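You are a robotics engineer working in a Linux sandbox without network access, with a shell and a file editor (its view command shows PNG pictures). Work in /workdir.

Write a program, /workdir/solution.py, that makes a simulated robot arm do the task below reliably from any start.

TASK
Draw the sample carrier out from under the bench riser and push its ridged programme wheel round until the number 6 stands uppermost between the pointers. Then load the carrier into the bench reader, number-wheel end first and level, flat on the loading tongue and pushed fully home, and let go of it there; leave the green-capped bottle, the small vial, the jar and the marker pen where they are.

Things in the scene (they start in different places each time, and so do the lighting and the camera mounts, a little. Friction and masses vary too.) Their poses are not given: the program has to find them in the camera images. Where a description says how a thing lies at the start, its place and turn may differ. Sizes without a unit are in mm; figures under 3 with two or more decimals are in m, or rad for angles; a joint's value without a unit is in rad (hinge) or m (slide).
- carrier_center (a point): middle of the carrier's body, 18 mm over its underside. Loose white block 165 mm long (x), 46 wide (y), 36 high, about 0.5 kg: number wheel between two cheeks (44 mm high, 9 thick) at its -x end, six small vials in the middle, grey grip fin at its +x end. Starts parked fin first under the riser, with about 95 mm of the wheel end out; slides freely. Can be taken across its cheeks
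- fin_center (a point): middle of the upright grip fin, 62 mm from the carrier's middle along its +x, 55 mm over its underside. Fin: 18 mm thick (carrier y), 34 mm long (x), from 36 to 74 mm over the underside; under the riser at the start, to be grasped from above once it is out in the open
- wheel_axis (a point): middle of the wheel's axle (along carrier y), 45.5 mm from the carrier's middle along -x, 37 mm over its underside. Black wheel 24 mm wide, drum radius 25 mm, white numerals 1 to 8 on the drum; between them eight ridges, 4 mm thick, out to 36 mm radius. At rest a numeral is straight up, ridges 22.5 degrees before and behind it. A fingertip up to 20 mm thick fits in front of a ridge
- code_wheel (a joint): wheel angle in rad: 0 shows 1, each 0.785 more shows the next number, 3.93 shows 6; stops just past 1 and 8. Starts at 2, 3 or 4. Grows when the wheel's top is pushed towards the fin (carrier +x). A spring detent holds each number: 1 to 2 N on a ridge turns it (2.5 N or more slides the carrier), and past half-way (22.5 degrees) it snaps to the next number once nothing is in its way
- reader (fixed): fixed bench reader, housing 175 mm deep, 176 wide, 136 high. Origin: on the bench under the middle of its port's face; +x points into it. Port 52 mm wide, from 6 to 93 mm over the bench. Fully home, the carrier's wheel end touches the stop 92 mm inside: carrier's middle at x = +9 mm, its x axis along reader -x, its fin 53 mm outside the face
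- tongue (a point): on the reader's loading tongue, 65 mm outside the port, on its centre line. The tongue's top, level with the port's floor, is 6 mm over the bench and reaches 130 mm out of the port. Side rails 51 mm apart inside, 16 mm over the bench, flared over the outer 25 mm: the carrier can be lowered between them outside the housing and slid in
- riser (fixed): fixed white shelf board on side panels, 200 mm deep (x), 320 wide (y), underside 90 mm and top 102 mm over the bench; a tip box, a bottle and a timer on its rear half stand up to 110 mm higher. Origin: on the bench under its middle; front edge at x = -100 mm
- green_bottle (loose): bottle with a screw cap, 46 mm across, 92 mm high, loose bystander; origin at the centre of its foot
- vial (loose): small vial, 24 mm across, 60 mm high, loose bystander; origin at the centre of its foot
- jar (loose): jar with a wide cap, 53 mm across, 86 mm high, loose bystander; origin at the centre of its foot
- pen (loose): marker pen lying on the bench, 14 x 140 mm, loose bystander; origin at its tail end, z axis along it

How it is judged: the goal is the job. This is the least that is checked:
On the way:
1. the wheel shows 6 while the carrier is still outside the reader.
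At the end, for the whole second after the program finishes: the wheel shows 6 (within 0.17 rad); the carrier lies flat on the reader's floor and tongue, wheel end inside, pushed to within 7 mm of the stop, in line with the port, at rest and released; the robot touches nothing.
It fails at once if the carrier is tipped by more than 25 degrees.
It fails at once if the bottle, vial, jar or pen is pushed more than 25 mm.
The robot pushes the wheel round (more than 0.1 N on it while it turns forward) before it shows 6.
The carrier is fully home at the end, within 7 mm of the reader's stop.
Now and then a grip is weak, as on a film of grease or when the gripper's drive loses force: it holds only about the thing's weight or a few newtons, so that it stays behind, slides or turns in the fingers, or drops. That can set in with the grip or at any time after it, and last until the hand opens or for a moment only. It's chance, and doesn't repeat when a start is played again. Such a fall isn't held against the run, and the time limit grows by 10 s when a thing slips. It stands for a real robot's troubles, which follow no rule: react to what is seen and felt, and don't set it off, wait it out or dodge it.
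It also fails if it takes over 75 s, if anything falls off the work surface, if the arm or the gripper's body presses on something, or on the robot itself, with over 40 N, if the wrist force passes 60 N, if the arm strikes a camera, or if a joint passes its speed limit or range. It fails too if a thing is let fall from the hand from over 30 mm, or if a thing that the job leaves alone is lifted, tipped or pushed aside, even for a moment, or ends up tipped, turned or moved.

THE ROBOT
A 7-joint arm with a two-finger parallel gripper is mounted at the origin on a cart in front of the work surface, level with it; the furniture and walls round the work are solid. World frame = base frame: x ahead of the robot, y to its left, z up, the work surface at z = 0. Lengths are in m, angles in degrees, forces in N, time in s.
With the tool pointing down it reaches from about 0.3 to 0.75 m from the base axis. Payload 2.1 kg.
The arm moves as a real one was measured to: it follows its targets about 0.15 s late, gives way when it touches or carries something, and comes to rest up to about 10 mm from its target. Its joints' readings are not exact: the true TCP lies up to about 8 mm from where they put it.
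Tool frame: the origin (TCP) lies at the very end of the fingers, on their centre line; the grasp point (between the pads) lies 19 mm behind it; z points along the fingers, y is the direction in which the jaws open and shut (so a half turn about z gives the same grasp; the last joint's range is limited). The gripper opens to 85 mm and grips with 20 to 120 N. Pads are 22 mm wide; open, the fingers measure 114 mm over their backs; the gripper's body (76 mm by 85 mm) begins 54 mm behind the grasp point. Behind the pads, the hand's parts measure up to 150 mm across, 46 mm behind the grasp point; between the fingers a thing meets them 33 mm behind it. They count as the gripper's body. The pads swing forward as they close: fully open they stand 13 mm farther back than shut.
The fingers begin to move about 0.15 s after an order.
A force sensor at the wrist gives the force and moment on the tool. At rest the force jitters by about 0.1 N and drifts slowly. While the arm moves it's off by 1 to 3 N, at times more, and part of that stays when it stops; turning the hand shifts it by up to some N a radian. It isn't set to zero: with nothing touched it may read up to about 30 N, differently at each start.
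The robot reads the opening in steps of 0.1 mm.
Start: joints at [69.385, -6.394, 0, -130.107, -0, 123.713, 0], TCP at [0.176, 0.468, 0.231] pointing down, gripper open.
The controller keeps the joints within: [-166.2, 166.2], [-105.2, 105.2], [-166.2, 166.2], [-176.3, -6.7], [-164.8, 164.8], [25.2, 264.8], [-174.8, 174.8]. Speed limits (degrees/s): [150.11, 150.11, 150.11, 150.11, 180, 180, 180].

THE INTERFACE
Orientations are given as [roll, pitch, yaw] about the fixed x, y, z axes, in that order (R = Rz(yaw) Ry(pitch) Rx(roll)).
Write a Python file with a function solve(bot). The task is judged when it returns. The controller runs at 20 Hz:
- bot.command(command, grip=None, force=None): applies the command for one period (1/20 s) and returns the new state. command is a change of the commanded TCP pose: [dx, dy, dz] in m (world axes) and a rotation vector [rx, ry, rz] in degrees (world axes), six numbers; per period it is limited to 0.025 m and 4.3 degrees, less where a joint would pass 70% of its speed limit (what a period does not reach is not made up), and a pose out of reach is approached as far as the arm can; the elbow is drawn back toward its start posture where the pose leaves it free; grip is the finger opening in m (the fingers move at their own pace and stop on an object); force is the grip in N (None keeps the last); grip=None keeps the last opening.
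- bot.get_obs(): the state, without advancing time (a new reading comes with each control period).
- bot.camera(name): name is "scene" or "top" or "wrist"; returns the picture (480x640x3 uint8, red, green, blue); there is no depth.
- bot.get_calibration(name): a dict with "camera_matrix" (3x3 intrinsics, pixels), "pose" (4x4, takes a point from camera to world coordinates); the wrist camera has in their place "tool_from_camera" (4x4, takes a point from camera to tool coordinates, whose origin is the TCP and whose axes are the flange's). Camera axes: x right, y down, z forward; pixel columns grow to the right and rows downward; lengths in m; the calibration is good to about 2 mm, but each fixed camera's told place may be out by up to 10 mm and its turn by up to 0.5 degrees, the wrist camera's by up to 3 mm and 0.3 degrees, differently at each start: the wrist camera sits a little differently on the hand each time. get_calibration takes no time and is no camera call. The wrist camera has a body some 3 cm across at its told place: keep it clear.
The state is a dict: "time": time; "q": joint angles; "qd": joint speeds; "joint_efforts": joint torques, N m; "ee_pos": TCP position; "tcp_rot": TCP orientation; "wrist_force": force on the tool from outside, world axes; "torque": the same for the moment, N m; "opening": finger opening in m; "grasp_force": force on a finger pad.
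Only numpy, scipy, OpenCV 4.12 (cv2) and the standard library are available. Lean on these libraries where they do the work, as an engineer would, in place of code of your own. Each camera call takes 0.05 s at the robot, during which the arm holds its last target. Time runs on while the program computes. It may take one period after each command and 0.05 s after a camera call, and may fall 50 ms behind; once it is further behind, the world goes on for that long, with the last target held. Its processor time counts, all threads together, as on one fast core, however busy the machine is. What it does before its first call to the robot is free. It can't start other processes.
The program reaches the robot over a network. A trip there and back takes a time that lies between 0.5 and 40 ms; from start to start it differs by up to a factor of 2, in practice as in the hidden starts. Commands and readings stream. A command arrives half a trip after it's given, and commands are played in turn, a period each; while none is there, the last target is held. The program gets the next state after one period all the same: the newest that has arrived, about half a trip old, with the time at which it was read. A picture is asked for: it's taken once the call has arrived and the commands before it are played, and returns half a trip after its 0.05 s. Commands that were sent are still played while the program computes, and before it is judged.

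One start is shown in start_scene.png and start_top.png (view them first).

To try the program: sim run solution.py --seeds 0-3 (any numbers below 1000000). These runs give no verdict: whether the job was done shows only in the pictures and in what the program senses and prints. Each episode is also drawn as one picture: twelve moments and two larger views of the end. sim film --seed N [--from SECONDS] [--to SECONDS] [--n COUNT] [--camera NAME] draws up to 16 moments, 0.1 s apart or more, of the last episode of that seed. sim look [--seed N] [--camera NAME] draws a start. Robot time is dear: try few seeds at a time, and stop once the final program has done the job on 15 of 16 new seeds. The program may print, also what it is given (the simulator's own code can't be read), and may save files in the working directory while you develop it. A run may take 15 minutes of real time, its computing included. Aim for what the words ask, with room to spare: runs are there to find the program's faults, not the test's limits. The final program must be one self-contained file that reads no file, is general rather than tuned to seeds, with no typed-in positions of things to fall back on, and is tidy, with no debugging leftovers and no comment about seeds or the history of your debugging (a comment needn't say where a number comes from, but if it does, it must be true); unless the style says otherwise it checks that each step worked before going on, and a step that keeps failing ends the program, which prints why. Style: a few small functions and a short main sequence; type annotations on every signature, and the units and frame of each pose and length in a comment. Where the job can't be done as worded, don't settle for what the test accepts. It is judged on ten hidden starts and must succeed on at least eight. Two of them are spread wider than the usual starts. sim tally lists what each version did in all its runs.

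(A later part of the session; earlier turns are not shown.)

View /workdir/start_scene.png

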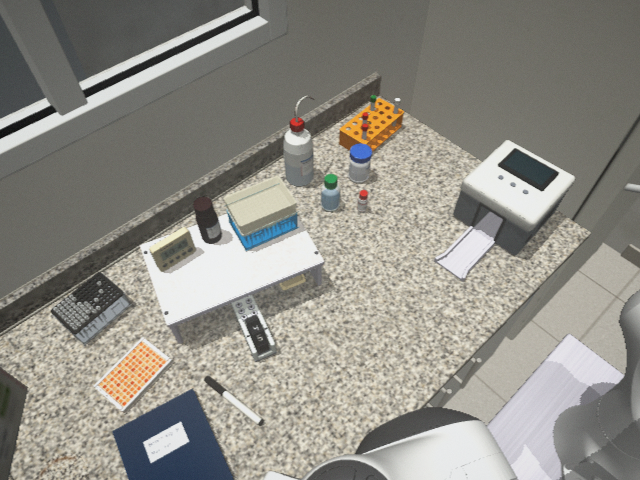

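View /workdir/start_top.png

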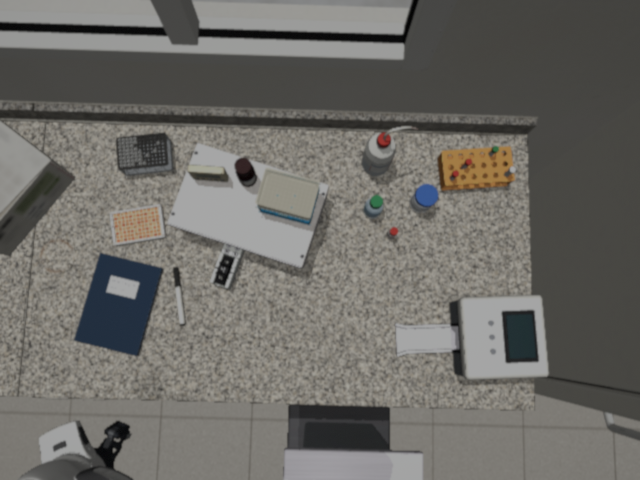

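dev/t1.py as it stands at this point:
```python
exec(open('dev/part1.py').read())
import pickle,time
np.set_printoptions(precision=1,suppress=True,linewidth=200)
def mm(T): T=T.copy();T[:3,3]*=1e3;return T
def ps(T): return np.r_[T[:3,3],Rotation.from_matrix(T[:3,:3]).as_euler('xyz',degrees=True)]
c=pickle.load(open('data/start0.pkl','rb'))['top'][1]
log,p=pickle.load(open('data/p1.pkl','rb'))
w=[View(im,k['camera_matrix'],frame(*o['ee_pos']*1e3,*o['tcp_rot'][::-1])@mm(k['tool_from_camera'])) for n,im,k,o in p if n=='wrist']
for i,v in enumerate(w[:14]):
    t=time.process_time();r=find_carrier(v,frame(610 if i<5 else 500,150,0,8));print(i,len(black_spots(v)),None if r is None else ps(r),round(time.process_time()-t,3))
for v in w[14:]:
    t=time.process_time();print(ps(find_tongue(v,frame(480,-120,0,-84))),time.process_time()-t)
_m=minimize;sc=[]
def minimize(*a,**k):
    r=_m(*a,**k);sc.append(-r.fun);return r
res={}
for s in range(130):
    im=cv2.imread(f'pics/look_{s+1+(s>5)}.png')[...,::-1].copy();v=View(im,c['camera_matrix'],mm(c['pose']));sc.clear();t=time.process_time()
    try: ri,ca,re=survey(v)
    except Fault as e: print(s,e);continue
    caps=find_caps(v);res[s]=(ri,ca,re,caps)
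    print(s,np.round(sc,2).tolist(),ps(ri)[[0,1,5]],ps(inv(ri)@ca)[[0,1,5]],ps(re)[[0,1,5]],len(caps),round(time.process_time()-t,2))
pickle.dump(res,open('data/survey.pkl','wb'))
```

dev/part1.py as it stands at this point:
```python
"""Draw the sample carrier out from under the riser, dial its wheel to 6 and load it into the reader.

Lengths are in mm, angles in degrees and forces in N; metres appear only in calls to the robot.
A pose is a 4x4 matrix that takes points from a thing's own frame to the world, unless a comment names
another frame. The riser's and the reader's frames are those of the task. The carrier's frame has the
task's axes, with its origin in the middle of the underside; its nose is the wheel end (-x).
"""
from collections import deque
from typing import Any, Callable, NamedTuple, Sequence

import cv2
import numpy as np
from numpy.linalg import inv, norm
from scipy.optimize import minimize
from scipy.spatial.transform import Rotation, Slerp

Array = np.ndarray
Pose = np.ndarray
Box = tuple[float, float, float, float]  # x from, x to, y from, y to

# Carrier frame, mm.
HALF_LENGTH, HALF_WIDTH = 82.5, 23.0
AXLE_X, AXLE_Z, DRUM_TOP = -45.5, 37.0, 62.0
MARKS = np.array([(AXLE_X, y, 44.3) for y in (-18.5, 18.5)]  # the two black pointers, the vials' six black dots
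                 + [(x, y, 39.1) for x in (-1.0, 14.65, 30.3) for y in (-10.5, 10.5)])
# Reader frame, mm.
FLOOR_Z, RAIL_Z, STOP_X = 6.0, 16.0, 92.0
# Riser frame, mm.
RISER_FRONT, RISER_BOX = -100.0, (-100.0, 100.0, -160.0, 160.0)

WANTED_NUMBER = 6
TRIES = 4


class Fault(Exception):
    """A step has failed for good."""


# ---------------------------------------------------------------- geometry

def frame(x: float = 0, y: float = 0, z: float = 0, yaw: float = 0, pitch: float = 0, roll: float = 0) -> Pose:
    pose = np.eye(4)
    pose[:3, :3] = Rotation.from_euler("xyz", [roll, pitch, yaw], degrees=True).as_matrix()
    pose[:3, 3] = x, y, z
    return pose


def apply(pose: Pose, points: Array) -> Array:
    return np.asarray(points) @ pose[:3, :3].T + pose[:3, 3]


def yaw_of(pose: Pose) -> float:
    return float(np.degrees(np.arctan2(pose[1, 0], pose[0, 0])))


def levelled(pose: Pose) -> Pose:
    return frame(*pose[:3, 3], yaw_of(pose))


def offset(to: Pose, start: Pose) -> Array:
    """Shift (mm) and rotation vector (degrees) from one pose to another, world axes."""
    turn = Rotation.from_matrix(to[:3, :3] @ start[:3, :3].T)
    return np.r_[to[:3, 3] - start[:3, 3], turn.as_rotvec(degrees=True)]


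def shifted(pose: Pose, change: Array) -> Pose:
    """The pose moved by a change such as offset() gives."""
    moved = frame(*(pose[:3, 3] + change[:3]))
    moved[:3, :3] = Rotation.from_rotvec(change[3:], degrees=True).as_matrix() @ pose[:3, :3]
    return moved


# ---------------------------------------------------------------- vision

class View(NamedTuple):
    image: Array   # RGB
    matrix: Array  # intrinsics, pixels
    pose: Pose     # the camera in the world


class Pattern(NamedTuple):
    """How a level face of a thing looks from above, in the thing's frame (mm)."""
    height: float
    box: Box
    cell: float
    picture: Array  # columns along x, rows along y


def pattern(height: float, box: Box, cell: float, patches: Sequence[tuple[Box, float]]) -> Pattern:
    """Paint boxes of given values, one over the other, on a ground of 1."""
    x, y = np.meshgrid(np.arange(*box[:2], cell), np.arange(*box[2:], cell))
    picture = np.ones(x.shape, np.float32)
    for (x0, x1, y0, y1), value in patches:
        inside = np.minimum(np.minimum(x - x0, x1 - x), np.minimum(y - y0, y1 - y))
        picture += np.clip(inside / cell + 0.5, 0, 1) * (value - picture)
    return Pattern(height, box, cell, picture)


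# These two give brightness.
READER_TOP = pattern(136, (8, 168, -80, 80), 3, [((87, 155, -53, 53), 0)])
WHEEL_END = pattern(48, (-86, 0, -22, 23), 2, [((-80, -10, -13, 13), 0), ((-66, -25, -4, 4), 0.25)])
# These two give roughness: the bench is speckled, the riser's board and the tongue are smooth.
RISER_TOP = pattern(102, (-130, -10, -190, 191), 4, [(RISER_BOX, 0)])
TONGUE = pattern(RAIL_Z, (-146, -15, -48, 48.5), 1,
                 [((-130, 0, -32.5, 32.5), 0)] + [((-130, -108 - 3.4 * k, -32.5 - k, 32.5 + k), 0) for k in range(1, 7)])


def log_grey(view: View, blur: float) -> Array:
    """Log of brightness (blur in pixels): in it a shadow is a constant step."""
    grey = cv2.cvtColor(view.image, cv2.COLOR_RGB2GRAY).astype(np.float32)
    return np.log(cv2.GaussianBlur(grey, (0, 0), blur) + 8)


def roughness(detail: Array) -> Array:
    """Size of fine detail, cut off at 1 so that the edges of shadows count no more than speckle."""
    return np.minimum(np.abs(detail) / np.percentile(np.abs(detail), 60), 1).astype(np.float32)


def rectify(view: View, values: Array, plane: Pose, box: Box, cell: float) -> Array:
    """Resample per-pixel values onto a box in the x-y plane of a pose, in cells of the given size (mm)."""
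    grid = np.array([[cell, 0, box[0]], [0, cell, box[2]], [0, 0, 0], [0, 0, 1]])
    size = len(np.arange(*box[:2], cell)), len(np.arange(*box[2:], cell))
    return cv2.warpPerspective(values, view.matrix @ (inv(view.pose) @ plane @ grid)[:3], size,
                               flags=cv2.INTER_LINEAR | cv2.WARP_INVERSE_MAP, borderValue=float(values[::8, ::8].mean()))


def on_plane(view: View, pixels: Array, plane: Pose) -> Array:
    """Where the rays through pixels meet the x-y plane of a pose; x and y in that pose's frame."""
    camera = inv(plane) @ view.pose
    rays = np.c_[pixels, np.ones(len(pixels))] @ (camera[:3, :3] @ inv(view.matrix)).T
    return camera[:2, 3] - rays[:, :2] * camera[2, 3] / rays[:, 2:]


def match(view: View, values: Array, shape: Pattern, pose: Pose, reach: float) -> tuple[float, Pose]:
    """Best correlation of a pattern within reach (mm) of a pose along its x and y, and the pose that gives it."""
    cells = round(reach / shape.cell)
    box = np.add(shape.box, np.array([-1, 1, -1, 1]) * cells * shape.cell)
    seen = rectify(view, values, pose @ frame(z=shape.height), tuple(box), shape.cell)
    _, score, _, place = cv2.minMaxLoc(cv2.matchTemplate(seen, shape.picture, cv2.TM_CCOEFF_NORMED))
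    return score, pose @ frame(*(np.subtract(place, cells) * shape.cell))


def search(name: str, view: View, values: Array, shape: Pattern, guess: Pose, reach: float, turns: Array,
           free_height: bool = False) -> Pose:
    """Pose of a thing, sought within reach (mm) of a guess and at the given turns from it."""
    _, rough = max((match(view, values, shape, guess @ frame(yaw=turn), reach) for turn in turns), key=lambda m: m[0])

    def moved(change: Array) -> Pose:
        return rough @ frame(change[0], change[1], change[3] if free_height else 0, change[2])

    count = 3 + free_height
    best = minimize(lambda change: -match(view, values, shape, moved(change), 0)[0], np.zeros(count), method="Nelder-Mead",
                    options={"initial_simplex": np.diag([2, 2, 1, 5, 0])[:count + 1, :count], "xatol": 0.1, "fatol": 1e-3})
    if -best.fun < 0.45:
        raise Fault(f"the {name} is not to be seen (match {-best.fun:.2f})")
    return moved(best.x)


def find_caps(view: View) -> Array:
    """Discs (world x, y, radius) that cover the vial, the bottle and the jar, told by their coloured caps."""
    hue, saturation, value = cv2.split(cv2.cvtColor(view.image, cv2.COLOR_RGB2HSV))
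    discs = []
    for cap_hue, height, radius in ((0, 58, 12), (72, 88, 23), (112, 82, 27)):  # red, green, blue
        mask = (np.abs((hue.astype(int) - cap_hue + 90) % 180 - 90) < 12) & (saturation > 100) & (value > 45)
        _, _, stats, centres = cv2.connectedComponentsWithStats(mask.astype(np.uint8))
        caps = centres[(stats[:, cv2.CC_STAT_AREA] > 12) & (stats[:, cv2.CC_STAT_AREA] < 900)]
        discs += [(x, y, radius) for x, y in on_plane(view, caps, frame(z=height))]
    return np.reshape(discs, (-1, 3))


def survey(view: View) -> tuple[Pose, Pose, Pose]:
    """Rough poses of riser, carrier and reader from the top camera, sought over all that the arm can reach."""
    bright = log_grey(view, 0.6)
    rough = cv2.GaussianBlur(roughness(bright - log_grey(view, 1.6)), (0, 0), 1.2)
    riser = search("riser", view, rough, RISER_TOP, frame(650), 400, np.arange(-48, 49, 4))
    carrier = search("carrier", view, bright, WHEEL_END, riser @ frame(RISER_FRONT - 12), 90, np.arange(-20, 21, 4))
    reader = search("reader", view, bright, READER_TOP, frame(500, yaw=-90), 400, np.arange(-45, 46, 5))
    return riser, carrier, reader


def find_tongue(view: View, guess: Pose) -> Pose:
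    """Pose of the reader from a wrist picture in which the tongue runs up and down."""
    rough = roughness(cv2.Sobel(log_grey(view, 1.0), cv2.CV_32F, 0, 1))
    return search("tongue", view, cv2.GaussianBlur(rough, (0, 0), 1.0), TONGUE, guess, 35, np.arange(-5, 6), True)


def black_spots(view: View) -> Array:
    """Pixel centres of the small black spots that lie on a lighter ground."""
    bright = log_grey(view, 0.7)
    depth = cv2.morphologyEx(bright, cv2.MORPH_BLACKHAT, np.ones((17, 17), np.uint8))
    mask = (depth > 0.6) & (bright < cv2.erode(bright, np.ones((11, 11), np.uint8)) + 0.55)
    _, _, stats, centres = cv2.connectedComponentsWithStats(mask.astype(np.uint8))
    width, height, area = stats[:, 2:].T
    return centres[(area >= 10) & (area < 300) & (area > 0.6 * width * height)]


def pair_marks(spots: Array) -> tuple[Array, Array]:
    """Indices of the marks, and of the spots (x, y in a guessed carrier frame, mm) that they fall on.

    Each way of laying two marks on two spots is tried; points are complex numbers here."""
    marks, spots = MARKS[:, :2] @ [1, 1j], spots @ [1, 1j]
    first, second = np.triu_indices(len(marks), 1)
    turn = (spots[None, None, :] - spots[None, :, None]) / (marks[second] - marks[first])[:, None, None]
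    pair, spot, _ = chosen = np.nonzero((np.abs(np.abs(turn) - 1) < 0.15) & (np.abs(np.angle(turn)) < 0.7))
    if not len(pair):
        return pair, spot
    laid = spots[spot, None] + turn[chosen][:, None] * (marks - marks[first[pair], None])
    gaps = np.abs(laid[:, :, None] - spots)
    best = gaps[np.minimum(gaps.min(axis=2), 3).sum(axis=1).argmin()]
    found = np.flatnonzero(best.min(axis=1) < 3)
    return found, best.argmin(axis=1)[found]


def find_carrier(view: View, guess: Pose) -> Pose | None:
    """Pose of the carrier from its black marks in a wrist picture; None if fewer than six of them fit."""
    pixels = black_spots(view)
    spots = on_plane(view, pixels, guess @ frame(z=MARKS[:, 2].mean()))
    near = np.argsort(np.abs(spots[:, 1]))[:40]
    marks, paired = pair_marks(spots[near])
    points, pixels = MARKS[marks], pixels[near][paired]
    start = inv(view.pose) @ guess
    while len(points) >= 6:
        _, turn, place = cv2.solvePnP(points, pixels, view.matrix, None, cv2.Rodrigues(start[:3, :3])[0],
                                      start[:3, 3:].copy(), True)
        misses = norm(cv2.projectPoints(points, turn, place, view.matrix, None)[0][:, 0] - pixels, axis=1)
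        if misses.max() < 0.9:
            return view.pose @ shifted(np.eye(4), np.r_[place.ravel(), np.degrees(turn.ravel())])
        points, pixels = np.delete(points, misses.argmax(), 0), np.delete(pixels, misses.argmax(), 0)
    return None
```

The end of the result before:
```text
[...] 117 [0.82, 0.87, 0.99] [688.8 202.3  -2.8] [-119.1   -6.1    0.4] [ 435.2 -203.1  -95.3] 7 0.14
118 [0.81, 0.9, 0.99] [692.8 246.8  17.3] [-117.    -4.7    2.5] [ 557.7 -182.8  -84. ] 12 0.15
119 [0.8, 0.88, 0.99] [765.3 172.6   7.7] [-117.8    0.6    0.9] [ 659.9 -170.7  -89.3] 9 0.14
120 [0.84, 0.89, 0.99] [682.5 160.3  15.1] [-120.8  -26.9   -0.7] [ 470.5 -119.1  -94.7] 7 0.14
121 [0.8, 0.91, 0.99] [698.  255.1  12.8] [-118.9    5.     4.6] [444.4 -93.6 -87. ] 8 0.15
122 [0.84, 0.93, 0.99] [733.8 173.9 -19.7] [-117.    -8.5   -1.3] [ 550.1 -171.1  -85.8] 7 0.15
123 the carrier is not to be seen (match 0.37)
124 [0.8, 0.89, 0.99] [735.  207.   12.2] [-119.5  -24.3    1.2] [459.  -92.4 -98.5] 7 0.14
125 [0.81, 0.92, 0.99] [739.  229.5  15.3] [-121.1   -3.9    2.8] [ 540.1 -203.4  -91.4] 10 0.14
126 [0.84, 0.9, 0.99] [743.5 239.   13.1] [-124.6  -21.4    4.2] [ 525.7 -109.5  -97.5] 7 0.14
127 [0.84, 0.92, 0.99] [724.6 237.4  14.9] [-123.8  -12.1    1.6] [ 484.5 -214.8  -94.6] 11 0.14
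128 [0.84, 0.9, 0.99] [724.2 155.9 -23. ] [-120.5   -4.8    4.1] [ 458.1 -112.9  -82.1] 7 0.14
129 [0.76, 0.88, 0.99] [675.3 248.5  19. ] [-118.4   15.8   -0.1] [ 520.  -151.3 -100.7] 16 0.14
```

```bash
cd /workdir; python3 - <<'E'
s=open('dev/part1.py').read()
s=s.replace('''pose: Pose, reach: float) -> tuple[float, Pose]:''','''pose: Pose, reach: Reach) -> tuple[float, Pose]:''')
s=s.replace('''    cells = round(reach / shape.cell)
    box = np.add(shape.box, np.array([-1, 1, -1, 1]) * cells * shape.cell)
''','''    margin = np.round(np.divide(reach, shape.cell)) * shape.cell
    box = shape.box + np.repeat(margin, 2) * [-1, 1, -1, 1]
''').replace("(np.subtract(place, cells) * shape.cell)","(np.multiply(place, shape.cell) - margin)")
s=s.replace("guess: Pose, reach: float, turns","guess: Pose, reach: Reach, turns").replace("moved(change), 0)[0]","moved(change), (0, 0))[0]")
s=s.replace("frame(650), 400,","frame(620), (270, 450),").replace("12), 90,","12), (40, 130),").replace("yaw=-90), 400,","yaw=-90), (400, 300),").replace("guess, 35,","guess, (35, 35),")
s=s.replace("y from, y to\n","y from, y to\nReach = tuple[float, float]              # how far to search either way along x and along y\n")
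s=s.replace("[(RISER_BOX, 0)])","[((-95, 0, -155, 155), 0)])").replace("# These two give roughness: the bench is speckled, the riser's board and the tongue are smooth.","# These two give roughness: the bench is speckled, the riser's board and the tongue are smooth.\n# An edge is rough itself, so the smooth parts are a little smaller than the things.")
s+='''

def read_number(view: View, carrier: Pose) -> int | None:
    """The numeral that stands uppermost between the pointers; None if there is no clear one."""
    cell, box = 0.25, (-8.0, 8.0, -6.0, 6.0)  # round the top of the drum, carrier axes
    seen = rectify(view, log_grey(view, 0.5), carrier @ frame(AXLE_X, 0, DRUM_TOP), (-10, 10, -7.5, 7.5), cell)
    seen = np.minimum(seen, np.percentile(seen, 10) + 1.2)  # white counts the same in light and in shadow
    scores = {number: cv2.matchTemplate(-seen, pattern(0, box, cell, [(SEGMENTS[s], 0) for s in lit]).picture,
                                        cv2.TM_CCOEFF_NORMED).max() for number, lit in NUMERALS.items()}
    best = max(scores, key=scores.get)
    return best if scores[best] > 0.7 else None


# ---------------------------------------------------------------- the arm

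def hand(x: float, y: float, z: float, lean: float = 0) -> Pose:
    """Tool pose in a thing's frame: fingers down, jaws along y, camera on the -x side, wrist leaning towards +x."""
    return frame(x, y, z, pitch=lean, roll=180)


def in_mm(pose: Pose) -> Pose:
    """A pose given in metres, in mm."""
    return frame(*(999 * np.asarray(pose)[:3, 3])) @ pose


class Arm:
    """Follows TCP poses (world), trimming out the error that the joints' friction leaves."""

    def __init__(self, bot: Any) -> None:
        self.bot, self.state = bot, bot.get_obs()
        self.sent = self.pose
        self.goals = deque([self.pose] * 5, maxlen=5)  # the arm should by now be at the oldest
        self.trim = np.zeros(6)
        self.zero = np.array(self.state["wrist_force"])
        self.touching = False  # while set, the hand yields to forces in place of working against them

    @property
    def pose(self) -> Pose:
        return frame(*1000 * np.asarray(self.state["ee_pos"]), *self.state["tcp_rot"][::-1])

    @property
    def force(self) -> Array:
        """Force on the hand since the last tare, world axes."""
        return self.state["wrist_force"] - self.zero

    @property
    def opening(self) -> float:
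        return 1000 * self.state["opening"]

    def tare(self) -> None:
        self.zero = np.array(self.state["wrist_force"])

    def step(self, goal: Pose, opening: float | None = None) -> None:
        """One control period towards a goal."""
        self.goals.append(goal)
        error = offset(self.goals[0], self.pose)
        if self.touching:
            error = np.r_[error[:3] + YIELD * self.force, 0, 0, 0]
        pace = norm(offset(goal, self.goals[0]) * LEVER) / 4  # the faster the move, the less the error says
        self.trim = np.clip(self.trim + TRIM_GAIN * error / (1 + (pace / 3) ** 2), -MAX_TRIM, MAX_TRIM)
        target = shifted(goal, self.trim)
        self.state = self.bot.command(offset(target, self.sent) / [1000, 1000, 1000, 1, 1, 1],
                                      None if opening is None else opening / 1000, GRIP_FORCE)
        self.sent = target

    def move(self, *poses: Pose, speed: float = 220, opening: float | None = None,
             until: Callable[[], bool] = lambda: False) -> bool:
        """Go through poses at a mean speed (mm/s); False if until() cut the move short."""
        path = [self.goals[-1], *poses]
        marks = np.cumsum([0] + [norm(offset(b, a) * LEVER) + 1e-3 for a, b in zip(path, path[1:])])
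        share = np.linspace(0, 1, int(RATE * marks[-1] / speed) + 5)[1:]
        for goal in along(path, marks, marks[-1] * share ** 2 * (3 - 2 * share)):
            self.step(goal, opening)
            if until():
                self.goals.extend([self.pose] * 5)
                return False
            if norm(self.force) > MAX_FORCE:
                self.step(self.pose)
                raise Fault("the hand has run into something")
        return True

    def settle(self, tolerance: float = 1.5) -> None:
        """Hold the goal until the hand is at rest within the tolerance (mm), for at most 1.5 s."""
        for count in range(30):
            before = self.pose
            self.step(self.goals[-1])
            error, drift = (norm(offset(pose, self.pose) * [1, 1, 1, 2, 2, 2]) for pose in (self.goals[-1], before))
            if count >= 3 and error < tolerance and drift < 0.5:
                return

    def fingers(self, opening: float) -> None:
        """Order an opening (mm) and wait until the fingers have stopped."""
        for count in range(30):
            before = self.opening
            self.step(self.goals[-1], opening)
            if count >= 6 and abs(self.opening - before) < 0.15:
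                return

    def look(self, name: str = "wrist") -> View:
        image, calibration = self.bot.camera(name), self.bot.get_calibration(name)
        self.state = self.bot.get_obs()
        pose = self.pose @ in_mm(calibration["tool_from_camera"]) if name == "wrist" else in_mm(calibration["pose"])
        return View(image, np.asarray(calibration["camera_matrix"]), pose)
'''
s=s.replace('''

# ---------------------------------------------------------------- vision
''','''

def along(path: Sequence[Pose], marks: Array, at: Array) -> Array:
    """Poses between those of a path, which stand at the given rising marks."""
    path, at = np.array(path), np.minimum(at, marks[-1])
    poses = np.tile(np.eye(4), (len(at), 1, 1))
    poses[:, :3, :3] = Slerp(marks, Rotation.from_matrix(path[:, :3, :3]))(at).as_matrix()
    poses[:, :3, 3] = make_interp_spline(marks, path[:, :3, 3], k=1)(at)
    return poses


# ---------------------------------------------------------------- vision
''').replace("from scipy.optimize","from scipy.interpolate import make_interp_spline\nfrom scipy.optimize")
s=s.replace('''WANTED_NUMBER = 6
''','''# Seven-segment numerals: boxes round the top of the drum, carrier axes, mm; a numeral's head is towards +x.
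SEGMENTS = {"a": (4.7, 6.5, -4.2, 4.2), "g": (-0.9, 0.9, -4.2, 4.2), "d": (-6.5, -4.7, -4.2, 4.2),
            "b": (-0.9, 6.5, -4.2, -2.4), "c": (-6.5, 0.9, -4.2, -2.4),
            "f": (-0.9, 6.5, 2.4, 4.2), "e": (-6.5, 0.9, 2.4, 4.2)}
NUMERALS = {1: "bc", 2: "abged", 3: "abgcd", 4: "fgbc", 5: "afgcd", 6: "afgecd", 7: "abc", 8: "abcdefg"}

RATE = 20                                # control periods per second
LEVER = np.array([1, 1, 1, 4, 4, 4])     # mm of path that a mm and a degree count for
TRIM_GAIN = 0.22                         # share of the tracking error made up each period
MAX_TRIM = np.array([20, 20, 20, 4, 4, 4])
YIELD = 1.0                              # mm/N, while the hand is touching
GRIP_FORCE, MAX_FORCE = 100.0, 30.0

WANTED_NUMBER = 6
''')
s+='''

# ---------------------------------------------------------------- the route to the tongue

class Bench(NamedTuple):
    riser: Pose
    reader: Pose
    obstacles: Array  # discs: world x, y, radius


def riser_discs(riser: Pose) -> Array:
    """The riser's outline as discs (world x, y, radius) of no size, 8 mm apart."""
    x, y = np.meshgrid(np.linspace(*RISER_BOX[:2], 26), np.linspace(*RISER_BOX[2:], 41))
    rim = np.pad(np.zeros((39, 24), bool), 1, constant_values=True)
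    return apply(riser, np.c_[x[rim], y[rim], 0 * x[rim]]) * [1, 1, 0]


def clearance(path: Sequence[Pose], obstacles: Array) -> float:
    """Least gap (mm) between the carrier's outline and the discs, along a path of carrier poses."""
    poses = along(path, np.arange(len(path)), np.linspace(0, len(path) - 1, 12 * len(path)))
    outside = np.abs((obstacles[:, :2] - poses[:, None, :2, 3]) @ poses[:, :2, :2]) - [HALF_LENGTH, HALF_WIDTH]
    gaps = norm(np.maximum(outside, 0), axis=2) + np.minimum(outside.max(axis=2), 0)
    return float((gaps - obstacles[:, 2]).min())


def at_port(reader: Pose, depth: float, z: float, swing: float = 0) -> Pose:
    """Carrier pose with the nose on the port's centre line, depth mm inside the face, underside z mm over
    the bench, and the tail swung towards the robot."""
    return reader @ frame(depth, 0, z, 180 + swing * np.sign(inv(reader)[1, 3]) * -1) @ frame(HALF_LENGTH)


def plan_route(carrier: Pose, bench: Bench) -> list[Pose]:
    """Carrier poses up to carrying height and on to above the tongue.

    The nose comes to the port first and the tail is swung in after it. Where there is little room behind
    the tongue, the nose goes further forward during the swing, if need be a little way into the port."""
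    lifted = levelled(carrier)
    lifted[2, 3] = bench.reader[2, 3] + CARRY_Z
    swing_now = abs(yaw_of(inv(at_port(bench.reader, 0, 0)) @ carrier))
    routes = []
    for depth in (-18, -12, -7, -2, 4, 10, 15):
        for first_swing in (35, 50, 65):
            stages = [(-40, first_swing), (min(depth, -6), 20), (depth, 0)]
            routes.append([lifted] + [at_port(bench.reader, d, CARRY_Z, swing) for d, swing in stages if swing <= swing_now])
            if clearance(routes[-1], bench.obstacles) > 12:
                return routes[-1]
    route = max(routes, key=lambda path: clearance(path, bench.obstacles))
    if clearance(route, bench.obstacles) < 0:
        raise Fault("there is no room to bring the carrier onto the tongue")
    return route


# ---------------------------------------------------------------- the steps

def inspect(arm: Arm, guess: Pose) -> tuple[Pose, View]:
    """Let the hand come to rest and find the carrier in the wrist picture."""
    for _ in range(TRIES):
        arm.settle(6)
        view = arm.look()
        carrier = find_carrier(view, guess)
        if carrier is not None:
            return carrier, view
        arm.move(arm.goals[-1] @ frame(6, 4, -5))  # other shadows
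    raise Fault("the carrier's marks are not to be seen")


def map_bench(arm: Arm) -> tuple[Bench, Pose]:
    """Find the things from above, then the reader and the carrier closely with the wrist camera."""
    view = arm.look("top")
    riser, carrier, reader = survey(view)
    viewpoint = at_port(reader, 0, 0) @ hand(35, 0, 110)
    arm.move(frame(z=100) @ viewpoint, viewpoint, speed=280)
    arm.settle(3)
    tongue = find_tongue(arm.look(), reader)
    arm.move(frame(z=50) @ viewpoint, frame(z=30) @ riser @ LOOKOUT, riser @ LOOKOUT)
    seen, _ = inspect(arm, carrier)
    # The two cameras disagree by a shift, which the things that both have seen reveal.
    riser = frame(*offset(seen, carrier)[:3]) @ riser
    caps = find_caps(view) + offset(tongue, reader)[:3] * [1, 1, 0]
    return Bench(riser, tongue, np.r_[riser_discs(riser), caps]), seen


def grip(arm: Arm, place: Pose, width: float) -> bool:
    """Go down to a tool pose and close on a part of the given width (mm); True if it is between the pads."""
    arm.tare()
    arm.move(frame(z=45) @ place, opening=min(width + 34, 85))
    if not arm.move(place, speed=80, until=lambda: arm.force[2] > 8):
        return False
    arm.settle(3)
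    arm.tare()
    arm.touching = True
    arm.fingers(0)
    return abs(arm.opening - width) < 4


def release(arm: Arm, rise: float) -> None:
    """Open the fingers and go straight up by rise (mm)."""
    arm.fingers(min(arm.opening + 32, 85))
    arm.touching = False
    arm.move(frame(z=rise) @ arm.goals[-1])


def draw_out(arm: Arm, carrier: Pose, riser: Pose) -> Pose:
    """Pull the carrier by its cheeks until the hand has room over the fin."""
    for _ in range(TRIES):
        short = apply(inv(riser) @ carrier, [FIN_X, 0, 0])[0] - (RISER_FRONT - FIN_ROOM)
        if short < 12:
            return carrier
        place = levelled(carrier) @ hand(-58, 0, 22)
        if grip(arm, place, 2 * HALF_WIDTH):
            arm.move(place @ frame(-short - 3), speed=110)
            arm.settle(np.inf)
        release(arm, 75)
        arm.move(riser @ LOOKOUT, opening=85)
        carrier, _ = inspect(arm, carrier)
    raise Fault("the carrier does not come out from under the riser")


def push_ridge(arm: Arm, carrier: Pose, way: int) -> None:
    """Turn the wheel by one number, up (way = 1) or down (-1), with the shut fingertips.

    The hand leans into the push, so that only the tips' leading edge dips between the ridges."""
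    def edge_at(x: float, z: float) -> Pose:  # from the axle, x in the direction of the push
        return levelled(carrier) @ hand(AXLE_X + way * x, 0, AXLE_Z + z, way * LEAN) @ frame(-way * PAD_WIDTH / 2)

    arm.move(edge_at(-32, 56), edge_at(-32, 36), opening=0)
    arm.tare()
    arm.move(edge_at(-30, 26), edge_at(-16, 26), edge_at(-2, 29.5), edge_at(8, 30.5), speed=45,
             until=lambda: norm(arm.force) > 6)
    arm.move(edge_at(10, 56), speed=120)


def dial(arm: Arm, carrier: Pose) -> Pose:
    """Push the wheel round, reading it after each push, until it shows the wanted number."""
    last, setbacks = None, 0
    while setbacks < TRIES:
        arm.move(levelled(carrier) @ hand(45, 0, 97, LEAN), opening=0)
        carrier, view = inspect(arm, carrier)
        number = read_number(view, carrier)
        print(f"the wheel shows {number}")
        if number == WANTED_NUMBER:
            return carrier
        if number is None or (last is not None and abs(number - WANTED_NUMBER) >= abs(last - WANTED_NUMBER)):
            setbacks += 1
        if number is not None:
            push_ridge(arm, carrier, 1 if number < WANTED_NUMBER else -1)
            last = number
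    raise Fault("the wheel cannot be brought to the wanted number")


class Hold:
    """Keeps an eye on where the gripped carrier sits in the hand."""

    def __init__(self, arm: Arm, carrier: Pose) -> None:
        self.arm, self.periods = arm, 0
        self.first = self.now = inv(arm.pose) @ carrier  # the carrier in the tool frame
        self.look()
        self.first = self.now

    @property
    def carrier(self) -> Pose:
        return self.arm.pose @ self.now

    def tool(self, carrier: Pose) -> Pose:
        """The tool pose that puts the carrier at the given pose."""
        return carrier @ inv(self.now)

    def look(self) -> bool:
        """Measure the carrier in the hand; True if it is still where it was gripped."""
        for _ in range(2):
            seen = find_carrier(self.arm.look(), self.carrier)
            if seen is not None:
                self.now = inv(self.arm.pose) @ seen
                return norm(apply(self.now, ENDS) - apply(self.first, ENDS), axis=1).max() < 7
        return False

    def lost(self) -> bool:
        """To be asked each period of a move; it takes a picture now and then."""
        self.periods += 1
        return self.arm.opening < FIN_WIDTH - 4 or (self.periods % 7 == 0 and not self.look())


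def set_down(arm: Arm, hold: Hold, place: Pose) -> None:
    """Lower the carrier towards a pose until something bears its weight."""
    arm.tare()
    if arm.move(hold.tool(frame(z=-5) @ place), speed=22, until=lambda: arm.force[2] > 4):
        arm.settle(np.inf)
    arm.touching = True


def carry(arm: Arm, hold: Hold, bench: Bench) -> None:
    """Lift the carrier, take it to the tongue and lower it between the rails; after a slip, put it down where it is."""
    route = plan_route(hold.carrier, bench)
    arm.touching = False
    arm.move(hold.tool(route[0]), speed=60)
    arm.settle(4)
    arm.tare()
    arrived = hold.look() and arm.move(*map(hold.tool, route[1:]), speed=140,
                                       until=lambda: hold.lost() or norm(arm.force) > 12)
    arm.settle(4)
    if hold.look() and arrived:
        arm.move(hold.tool(route[-1]))
        arm.settle(1)
        set_down(arm, hold, frame(z=FLOOR_Z - CARRY_Z) @ route[-1])
    else:
        print("the carrier has shifted in the hand; putting it down")
        place = levelled(hold.carrier)
        place[2, 3] = bench.reader[2, 3]
        set_down(arm, hold, place)


def nose_depth(carrier: Pose, reader: Pose) -> float:
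    """How far the carrier's nose is inside the port's face, mm."""
    return float(apply(inv(reader) @ carrier, ENDS[0])[0])


def between_rails(carrier: Pose, reader: Pose) -> bool:
    """Whether the carrier lies on the tongue, in line with the port."""
    relative = inv(reader) @ carrier
    return abs(relative[1, 3]) < 5 and abs(yaw_of(frame(yaw=180) @ relative)) < 4 and relative[2, 3] < FLOOR_Z + 6


def slide_home(arm: Arm, hold: Hold, reader: Pose) -> bool:
    """Slide the carrier along the tongue into the port; True if it was felt to meet the stop."""
    def blocked() -> bool:
        return -arm.force @ reader[:3, 0] > 9

    def ahead(depth: float) -> Pose:
        return frame(*reader[:3, 0] * (depth - nose_depth(hold.carrier, reader))) @ shifted(arm.pose, sink)

    sink = offset(arm.goals[-1], arm.pose) * [0, 0, 1, 0, 0, 0]
    if nose_depth(hold.carrier, reader) < 45:  # further in, the housing hides the marks
        if not arm.move(ahead(50), speed=60, until=lambda: hold.lost() or blocked()):
            return False
    arm.move(ahead(STOP_X + 22), speed=35, until=lambda: blocked() or nose_depth(hold.carrier, reader) > STOP_X + 6)
    return blocked() and nose_depth(hold.carrier, reader) > STOP_X - 6


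def load(arm: Arm, carrier: Pose, bench: Bench) -> None:
    """Take the carrier by its fin and bring it home in the reader, gripping it anew as often as it slips."""
    for _ in range(TRIES):
        stopped = False
        if grip(arm, levelled(carrier) @ hand(FIN_X + 2, 0, 44), FIN_WIDTH):
            hold = Hold(arm, carrier)
            if not between_rails(carrier, bench.reader):
                carry(arm, hold, bench)
                hold.look()
            if between_rails(hold.carrier, bench.reader):
                stopped = slide_home(arm, hold, bench.reader)
            carrier = hold.carrier
        release(arm, 55)
        arm.move(levelled(carrier) @ hand(95, 0, 100, LEAN))
        carrier, _ = inspect(arm, carrier)
        gap = STOP_X - nose_depth(carrier, bench.reader)
        print(f"stop felt: {stopped}; seen {gap:.1f} mm short of it")
        if between_rails(carrier, bench.reader) and gap < (5 if stopped else 2):
            return
    raise Fault("the carrier does not go home in the reader")


def solve(bot: Any) -> None:
    arm = Arm(bot)
    try:
        bench, carrier = map_bench(arm)
        carrier = draw_out(arm, carrier, bench.riser)
        carrier = dial(arm, carrier)
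        load(arm, carrier, bench)
        print("done")
    except Fault as fault:
        print(f"stopped: {fault}")
'''
s=s.replace('''MARKS = np''','''FIN_X, FIN_WIDTH = 62.0, 18.0
ENDS = np.array([(-HALF_LENGTH, 0, 0), (HALF_LENGTH, 0, 0)])  # under the nose and under the tail
MARKS = np''',1)
s=s.replace('''WANTED_NUMBER = 6
''','''PAD_WIDTH = 22.0

LEAN = 15.0       # of the hand, when it pushes the wheel or looks straight down
FIN_ROOM = 68.0   # from the fin's middle to the riser's front edge, once the carrier is drawn out
CARRY_Z = 26.0    # the carrier's underside over the bench, while it is carried
WANTED_NUMBER = 6
''').replace("100.0, 30.0\n\nPAD","100.0, 30.0\nPAD")
s=s.replace('''def in_mm(''','''LOOKOUT = hand(RISER_FRONT - 65, 0, 130)  # riser frame: from here the carrier is in view, parked or drawn out


def in_mm(''')
open('solution.py','w').write(s)
E
cat > dev/t2.py <<'E'
exec(open('solution.py').read())
import pickle,time
np.set_printoptions(precision=1,suppress=True,linewidth=200)
def ps(T): return np.r_[T[:3,3],Rotation.from_matrix(T[:3,:3]).as_euler('xyz',degrees=True)]
c=pickle.load(open('data/start0.pkl','rb'))['top'][1]
log,p=pickle.load(open('data/p1.pkl','rb'))
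w=[View(im,k['camera_matrix'],frame(*o['ee_pos']*1e3,*o['tcp_rot'][::-1])@in_mm(k['tool_from_camera'])) for n,im,k,o in p if n=='wrist']
T=[]
for i in (10,11,12,13,0,1):
    v=w[i];ca=find_carrier(v,frame(610 if i<5 else 500,150,0,8));print(read_number(v,ca))
    T.append(cv2.resize(rectify(v,v.image[...,1].copy(),ca@frame(AXLE_X,0,DRUM_TOP),(-10,10,-7.5,7.5),.25),None,fx=4,fy=4))
T+=[cv2.resize((255-255*pattern(0,(-10,10,-7.5,7.5),.25,[(SEGMENTS[s],0) for s in NUMERALS[n]]).picture).astype('u1'),None,fx=4,fy=4) for n in (3,3,4)]
cv2.imwrite('m.png',np.vstack([np.hstack(T[i:i+3]) for i in(0,3,6)]))
ca=find_carrier(w[0],frame(610,150,0,8))
print('riser top front edge in carrier frame',on_plane(w[0],np.array([[180,379.],[440,385],[591,388]]),levelled(ca)@frame(z=102)))
out=[]
for s in range(130):
    im=cv2.imread(f'pics/look_{s+1+(s>5)}.png')[...,::-1].copy();v=View(im,c['camera_matrix'],in_mm(c['pose']))
    ri,ca,re=survey(v);caps=find_caps(v)
    if s==0: print(ps(ca),apply(inv(ca)@ri,[[-100,0,0],[-100,160,0]]))
    rel=inv(ri)@ca;short=apply(rel,[FIN_X,0,0])[0]-(RISER_FRONT-FIN_ROOM);ca2=ca@frame(-short)
    b=Bench(ri,re,np.r_[riser_discs(ri),caps]);t=time.process_time()
    tong=apply(re,[(x,y,0) for x in np.arange(-130,0,10.) for y in(-39,39)])
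    try: r=plan_route(ca2,b);msg=(round(nose_depth(r[-1],re)),round(yaw_of(inv(r[-1])@r[1])),round(clearance(r,riser_discs(ri))),round(clearance(r,caps)))
    except Fault as e: r=[ca2,at_port(re,-40,0,50),at_port(re,-6,0,20),at_port(re,15,0)];msg=('NO',round(clearance(r,riser_discs(ri))),round(clearance(r,caps)))
    out.append(ps(rel)[0]);tg=clearance([ca,ca2],tong)
    if msg[0]!=-18 or msg[1]!=-35 or tg<45 or msg[3]<30 or apply(ca2,ENDS[0])[0]<320: print(s,msg,'tongue',round(tg),'nose',apply(ca2,ENDS[0])[:2],round(time.process_time()-t,2))
print(np.mean(out),np.min(out),np.max(out))
E
OMP_NUM_THREADS=1 OPENBLAS_NUM_THREADS=1 python3 dev/t2.py
```

View /workdir/m.png

```text
3
3
3
None
3
3
riser top front edge in carrier frame [[  8.3 -61.6]
 [ 10.7  66.2]
 [ 11.9 140.4]]
[612.4 159.6   0.    0.    0.   11. ] [[ 11.  -14.1   0. ]
 [ 18.4 145.8   0. ]]
0 (-18, 35, 46, 180) tongue 101 nose [415.3 121.4] 0.0
1 (-18, 35, 47, 193) tongue 292 nose [409.8 262.4] 0.0
2 (-18, 35, 47, 195) tongue 79 nose [372.6 132.9] 0.0
3 (-18, 35, 46, 94) tongue 78 nose [422.6 138.2] 0.0
4 (-18, 35, 47, 100) tongue 117 nose [434.4 136.4] 0.0
5 ('NO', -23, 55) tongue 242 nose [361.9 296. ] 0.03
6 (-12, 35, 12, 52) tongue 192 nose [365.9 174.4] 0.01
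7 (15, 50, 7, 194) tongue 161 nose [363.2 225.5] 0.03
8 (-18, 35, 46, 87) tongue 234 nose [422.5 243.1] 0.0
9 (-18, 35, 47, 126) tongue 57 nose [419.3 154.2] 0.0
10 (-18, 35, 47, 68) tongue 241 nose [406.1 248.7] 0.0
11 (-18, 35, 44, 155) tongue 197 nose [368.5 208.3] 0.0
12 (-18, 35, 47, 133) tongue 171 nose [406.3 295.3] 0.0
13 (4, 35, 42, 15) tongue 197 nose [448.3 141.8] 0.01
14 (-18, 35, 24, 66) tongue 206 nose [418.3 276.5] 0.0
15 (-18, 35, 34, 172) tongue 276 nose [403.3 300.2] 0.0
16 (-18, 35, 43, 105) tongue 146 nose [405.5 263.1] 0.0
17 (-18, 35, 46, 153) tongue 128 nose [361.2  97.8] 0.0
18 (-18, 35, 47, 146) tongue 135 nose [357.9 164.2] 0.0
19 (-18, 35, 43, 119) tongue 251 nose [401.6 287.4] 0.0
20 (-18, 35, 46, 194) tongue 98 nose [349.9 131.6] 0.0
21 (-18, 35, 41, 140) tongue 210 nose [404.  289.4] 0.0
22 (-18, 35, 47, 126) tongue 133 nose [432.9 215.6] 0.0
23 (-18, 35, 46, 134) tongue 101 nose [458.4 162.1] 0.0
24 (-18, 35, 21, 95) tongue 187 nose [408.8 179.1] 0.0
25 (-18, 35, 46, 132) tongue 120 nose [438.6 159.7] 0.0
26 (-18, 35, 40, 110) tongue 160 nose [408.8 269.9] 0.0
27 (-18, 35, 42, 141) tongue 211 nose [397.5 230.8] 0.0
28 (-18, 35, 47, 139) tongue 162 nose [446.4 234.7] 0.0
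29 (-18, 35, 47, 148) tongue 135 nose [447.7 167.6] 0.0
30 (-18, 35, 47, 140) tongue 121 nose [459.1 175. ] 0.0
31 (-18, 35, 46, 138) tongue 181 nose [472.6 198.7] 0.0
32 (-18, 35, 34, 107) tongue 233 nose [392.7 258.5] 0.0
33 (-18, 35, 34, 99) tongue 229 nose [353.4 259.6] 0.0
34 (-18, 35, 46, 155) tongue 226 nose [383.7 229. ] 0.0
35 (-18, 35, 23, 210) tongue 339 nose [413.7 378.3] 0.0
36 (-18, 35, 32, 96) tongue 225 nose [332.4 214.1] 0.0
37 (-18, 35, 34, 87) tongue 292 nose [363.2 293.9] 0.0
38 (-18, 35, 39, 230) tongue 274 nose [347.8 261. ] 0.0
39 (-18, 35, 44, 112) tongue 208 nose [386.5 191.1] 0.0
40 (15, 35, 15, 201) tongue 165 nose [367.2 280. ] 0.02
41 (-18, 35, 47, 103) tongue 187 nose [410.9 136.2] 0.0
42 (4, 35, 13, 86) tongue 184 nose [399.4 268.7] 0.01
43 (-18, 35, 44, 185) tongue 124 nose [344.5 227.8] 0.0
44 ('NO', -21, 92) tongue 198 nose [337.  256.1] 0.03
45 (-18, 35, 20, 167) tongue 268 nose [384.9 351.9] 0.0
46 (-18, 35, 46, 92) tongue 67 nose [493.  117.9] 0.0
47 (-18, 35, 47, 164) tongue 72 nose [408.5 140.6] 0.0
48 (15, 35, 11, 160) tongue 155 nose [345.4 217.8] 0.04
49 (-18, 35, 41, 113) tongue 241 nose [378.7 281. ] 0.0
50 (-18, 65, 14, 63) tongue 225 nose [405.2 354.5] 0.0
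51 (-18, 35, 47, 132) tongue 161 nose [474.4 209.6] 0.0
52 (15, 35, 11, 41) tongue 150 nose [440.9 312.5] 0.03
53 (-18, 50, 12, 76) tongue 223 nose [419.6 289.7] 0.0
54 (-18, 35, 47, 212) tongue 28 nose [359.7 144.2] 0.0
55 (15, 35, 28, 10) tongue 261 nose [471.7 272.6] 0.03
56 (-18, 35, 46, 186) tongue 289 nose [425.7 281.9] 0.0
57 (-18, 35, 42, 67) tongue 145 nose [363.7  70.9] 0.0
58 (-18, 35, 47, 176) tongue 242 nose [343.8 269.6] 0.0
59 (-18, 35, 19, 52) tongue 209 nose [356.7 229.8] 0.0
60 (-18, 35, 47, 121) tongue 80 nose [437.9 133.4] 0.0
61 ('NO', -6, 48) tongue 149 nose [381.4 210.7] 0.03
62 (-18, 35, 47, 121) tongue 171 nose [432.7 134.4] 0.0
63 (-18, 35, 46, 123) tongue 176 nose [381.2 238.4] 0.0
64 (-18, 35, 47, 62) tongue 203 nose [399.8 138.7] 0.0
65 (-18, 35, 47, 208) tongue 135 nose [330.3 221.9] 0.0
66 (-18, 35, 45, 193) tongue 117 nose [408.  283.2] 0.0
67 (-18, 35, 41, 46) tongue 143 nose [443.2 169.4] 0.0
68 (-18, 35, 46, 140) tongue 71 nose [331.5  51.7] 0.0
69 (-18, 50, 4, 111) tongue 265 nose [355.2 345. ] 0.03
70 (-18, 50, 16, 17) tongue 227 nose [373.5 263.8] 0.0
71 (-18, 35, 46, 129) tongue 234 nose [479.7 182.7] 0.0
72 (-18, 35, 47, 83) tongue 94 nose [428.8 148.4] 0.0
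73 (-12, 35, 14, 86) tongue 171 nose [368.2 193.1] 0.01
74 (-18, 35, 46, 142) tongue 16 nose [360.7  98.1] 0.0
75 (-18, 35, 46, 113) tongue 111 nose [429.6 211.2] 0.0
76 (-18, 35, 47, 127) tongue 175 nose [417.6 136.7] 0.0
77 (-18, 35, 47, 154) tongue 130 nose [456.9 194.3] 0.0
78 (-18, 35, 47, 160) tongue 152 nose [354.8 167.8] 0.0
79 (-18, 35, 42, 39) tongue 200 nose [461.1 205.3] 0.0
80 ('NO', -11, 42) tongue 233 nose [335.4 332.6] 0.03
81 (15, 35, 0, 72) tongue 145 nose [408.4 175.7] 0.03
82 (-18, 35, 47, 140) tongue 84 nose [381.6 158.6] 0.0
83 (-18, 35, 47, 152) tongue 167 nose [389.   91.4] 0.0
84 (15, 35, 12, 56) tongue 154 nose [341.8 157. ] 0.03
85 (-18, 35, 40, 109) tongue 222 nose [405.9 281.7] 0.0
86 (-18, 35, 47, 174) tongue 268 nose [435.9 242.7] 0.0
87 (-18, 35, 47, 208) tongue 280 nose [433.7 281.9] 0.0
88 (-18, 35, 47, 158) tongue 166 nose [415.4 219.1] 0.0
89 (-18, 35, 46, 63) tongue 38 nose [399.2 138.6] 0.0
90 (15, 35, 4, 103) tongue 167 nose [345.  189.5] 0.03
91 (-18, 35, 42, 116) tongue 228 nose [400.9 232.5] 0.0
92 (-18, 35, 19, 78) tongue 202 nose [463.9 311.5] 0.0
93 (-18, 35, 45, 54) tongue 198 nose [397.5 161.8] 0.0
94 (-2, 50, 6, 49) tongue 202 nose [374.4 141.7] 0.03
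95 (-18, 35, 47, 133) tongue 99 nose [373.6 170.4] 0.0
96 (-18, 35, 34, 186) tongue 292 nose [378.7 315.8] 0.0
97 (-18, 35, 44, 38) tongue 225 nose [419.3 217.6] 0.0
98 (-18, 35, 27, 92) tongue 226 nose [364.9 281.7] 0.0
99 (-18, 35, 47, 120) tongue 170 nose [400.8 259.7] 0.0
100 (-18, 35, 46, 89) tongue 116 nose [449.  206.6] 0.0
101 (-18, 35, 43, 141) tongue 185 nose [386.3 354. ] 0.0
102 (-18, 35, 47, 121) tongue 209 nose [452.5 214. ] 0.0
103 (-18, 35, 43, 125) tongue 110 nose [348.7 197.6] 0.0
104 (-18, 35, 44, 110) tongue 207 nose [359.1 161.1] 0.0
105 (-18, 35, 46, 97) tongue 168 nose [384.4 131. ] 0.0
106 (-18, 35, 47, 108) tongue 97 nose [463.5 163.8] 0.0
107 (-18, 35, 47, 55) tongue 116 nose [467.  123.6] 0.0
108 (-18, 35, 47, 192) tongue 321 nose [446.3 299. ] 0.0
109 ('NO', -16, 39) tongue 306 nose [398.2 354.4] 0.03
110 (-18, 35, 20, 109) tongue 38 nose [397.5 123.2] 0.0
111 (-18, 35, 19, 44) tongue 266 nose [423.2 281.6] 0.0
112 (-18, 35, 47, 76) tongue 144 nose [431.  137.6] 0.0
113 (-18, 35, 44, 95) tongue 156 nose [435.2 256.9] 0.0
114 (-18, 35, 47, 121) tongue 91 nose [403.9  96.4] 0.0
115 (-18, 35, 47, 120) tongue 83 nose [456.4 144.5] 0.0
116 (-18, 35, 46, 118) tongue 248 nose [380.6 289.8] 0.0
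117 (-18, 35, 47, 158) tongue 255 nose [373.1 209.4] 0.0
118 (-18, 35, 46, 64) tongue 200 nose [394.5 139.9] 0.0
119 (15, 35, 27, 1) tongue 169 nose [451.3 127.5] 0.03
120 (-18, 35, 47, 189) tongue 32 nose [382.3  56.1] 0.0
121 (-18, 35, 46, 124) tongue 119 nose [391.9 175.5] 0.0
122 (-18, 35, 27, 108) tongue 219 nose [434.2 277. ] 0.0
123 (-2, 35, 12, 23) tongue 185 nose [377.1 149.4] 0.01
124 (-18, 35, 47, 118) tongue 48 nose [430.6 111.8] 0.0
125 (-18, 35, 46, 80) tongue 193 nose [436.8 133. ] 0.0
126 (-18, 35, 45, 91) tongue 97 nose [444.  131.8] 0.0
127 (-18, 35, 47, 116) tongue 201 nose [422.9 139. ] 0.0
128 (-18, 35, 45, 176) tongue 188 nose [426.7 262.8] 0.0
129 (-18, 35, 47, 64) tongue 188 nose [369.8 160.4] 0.0
-114.2638224719512 -120.50862280487104 -107.32782451211494
```

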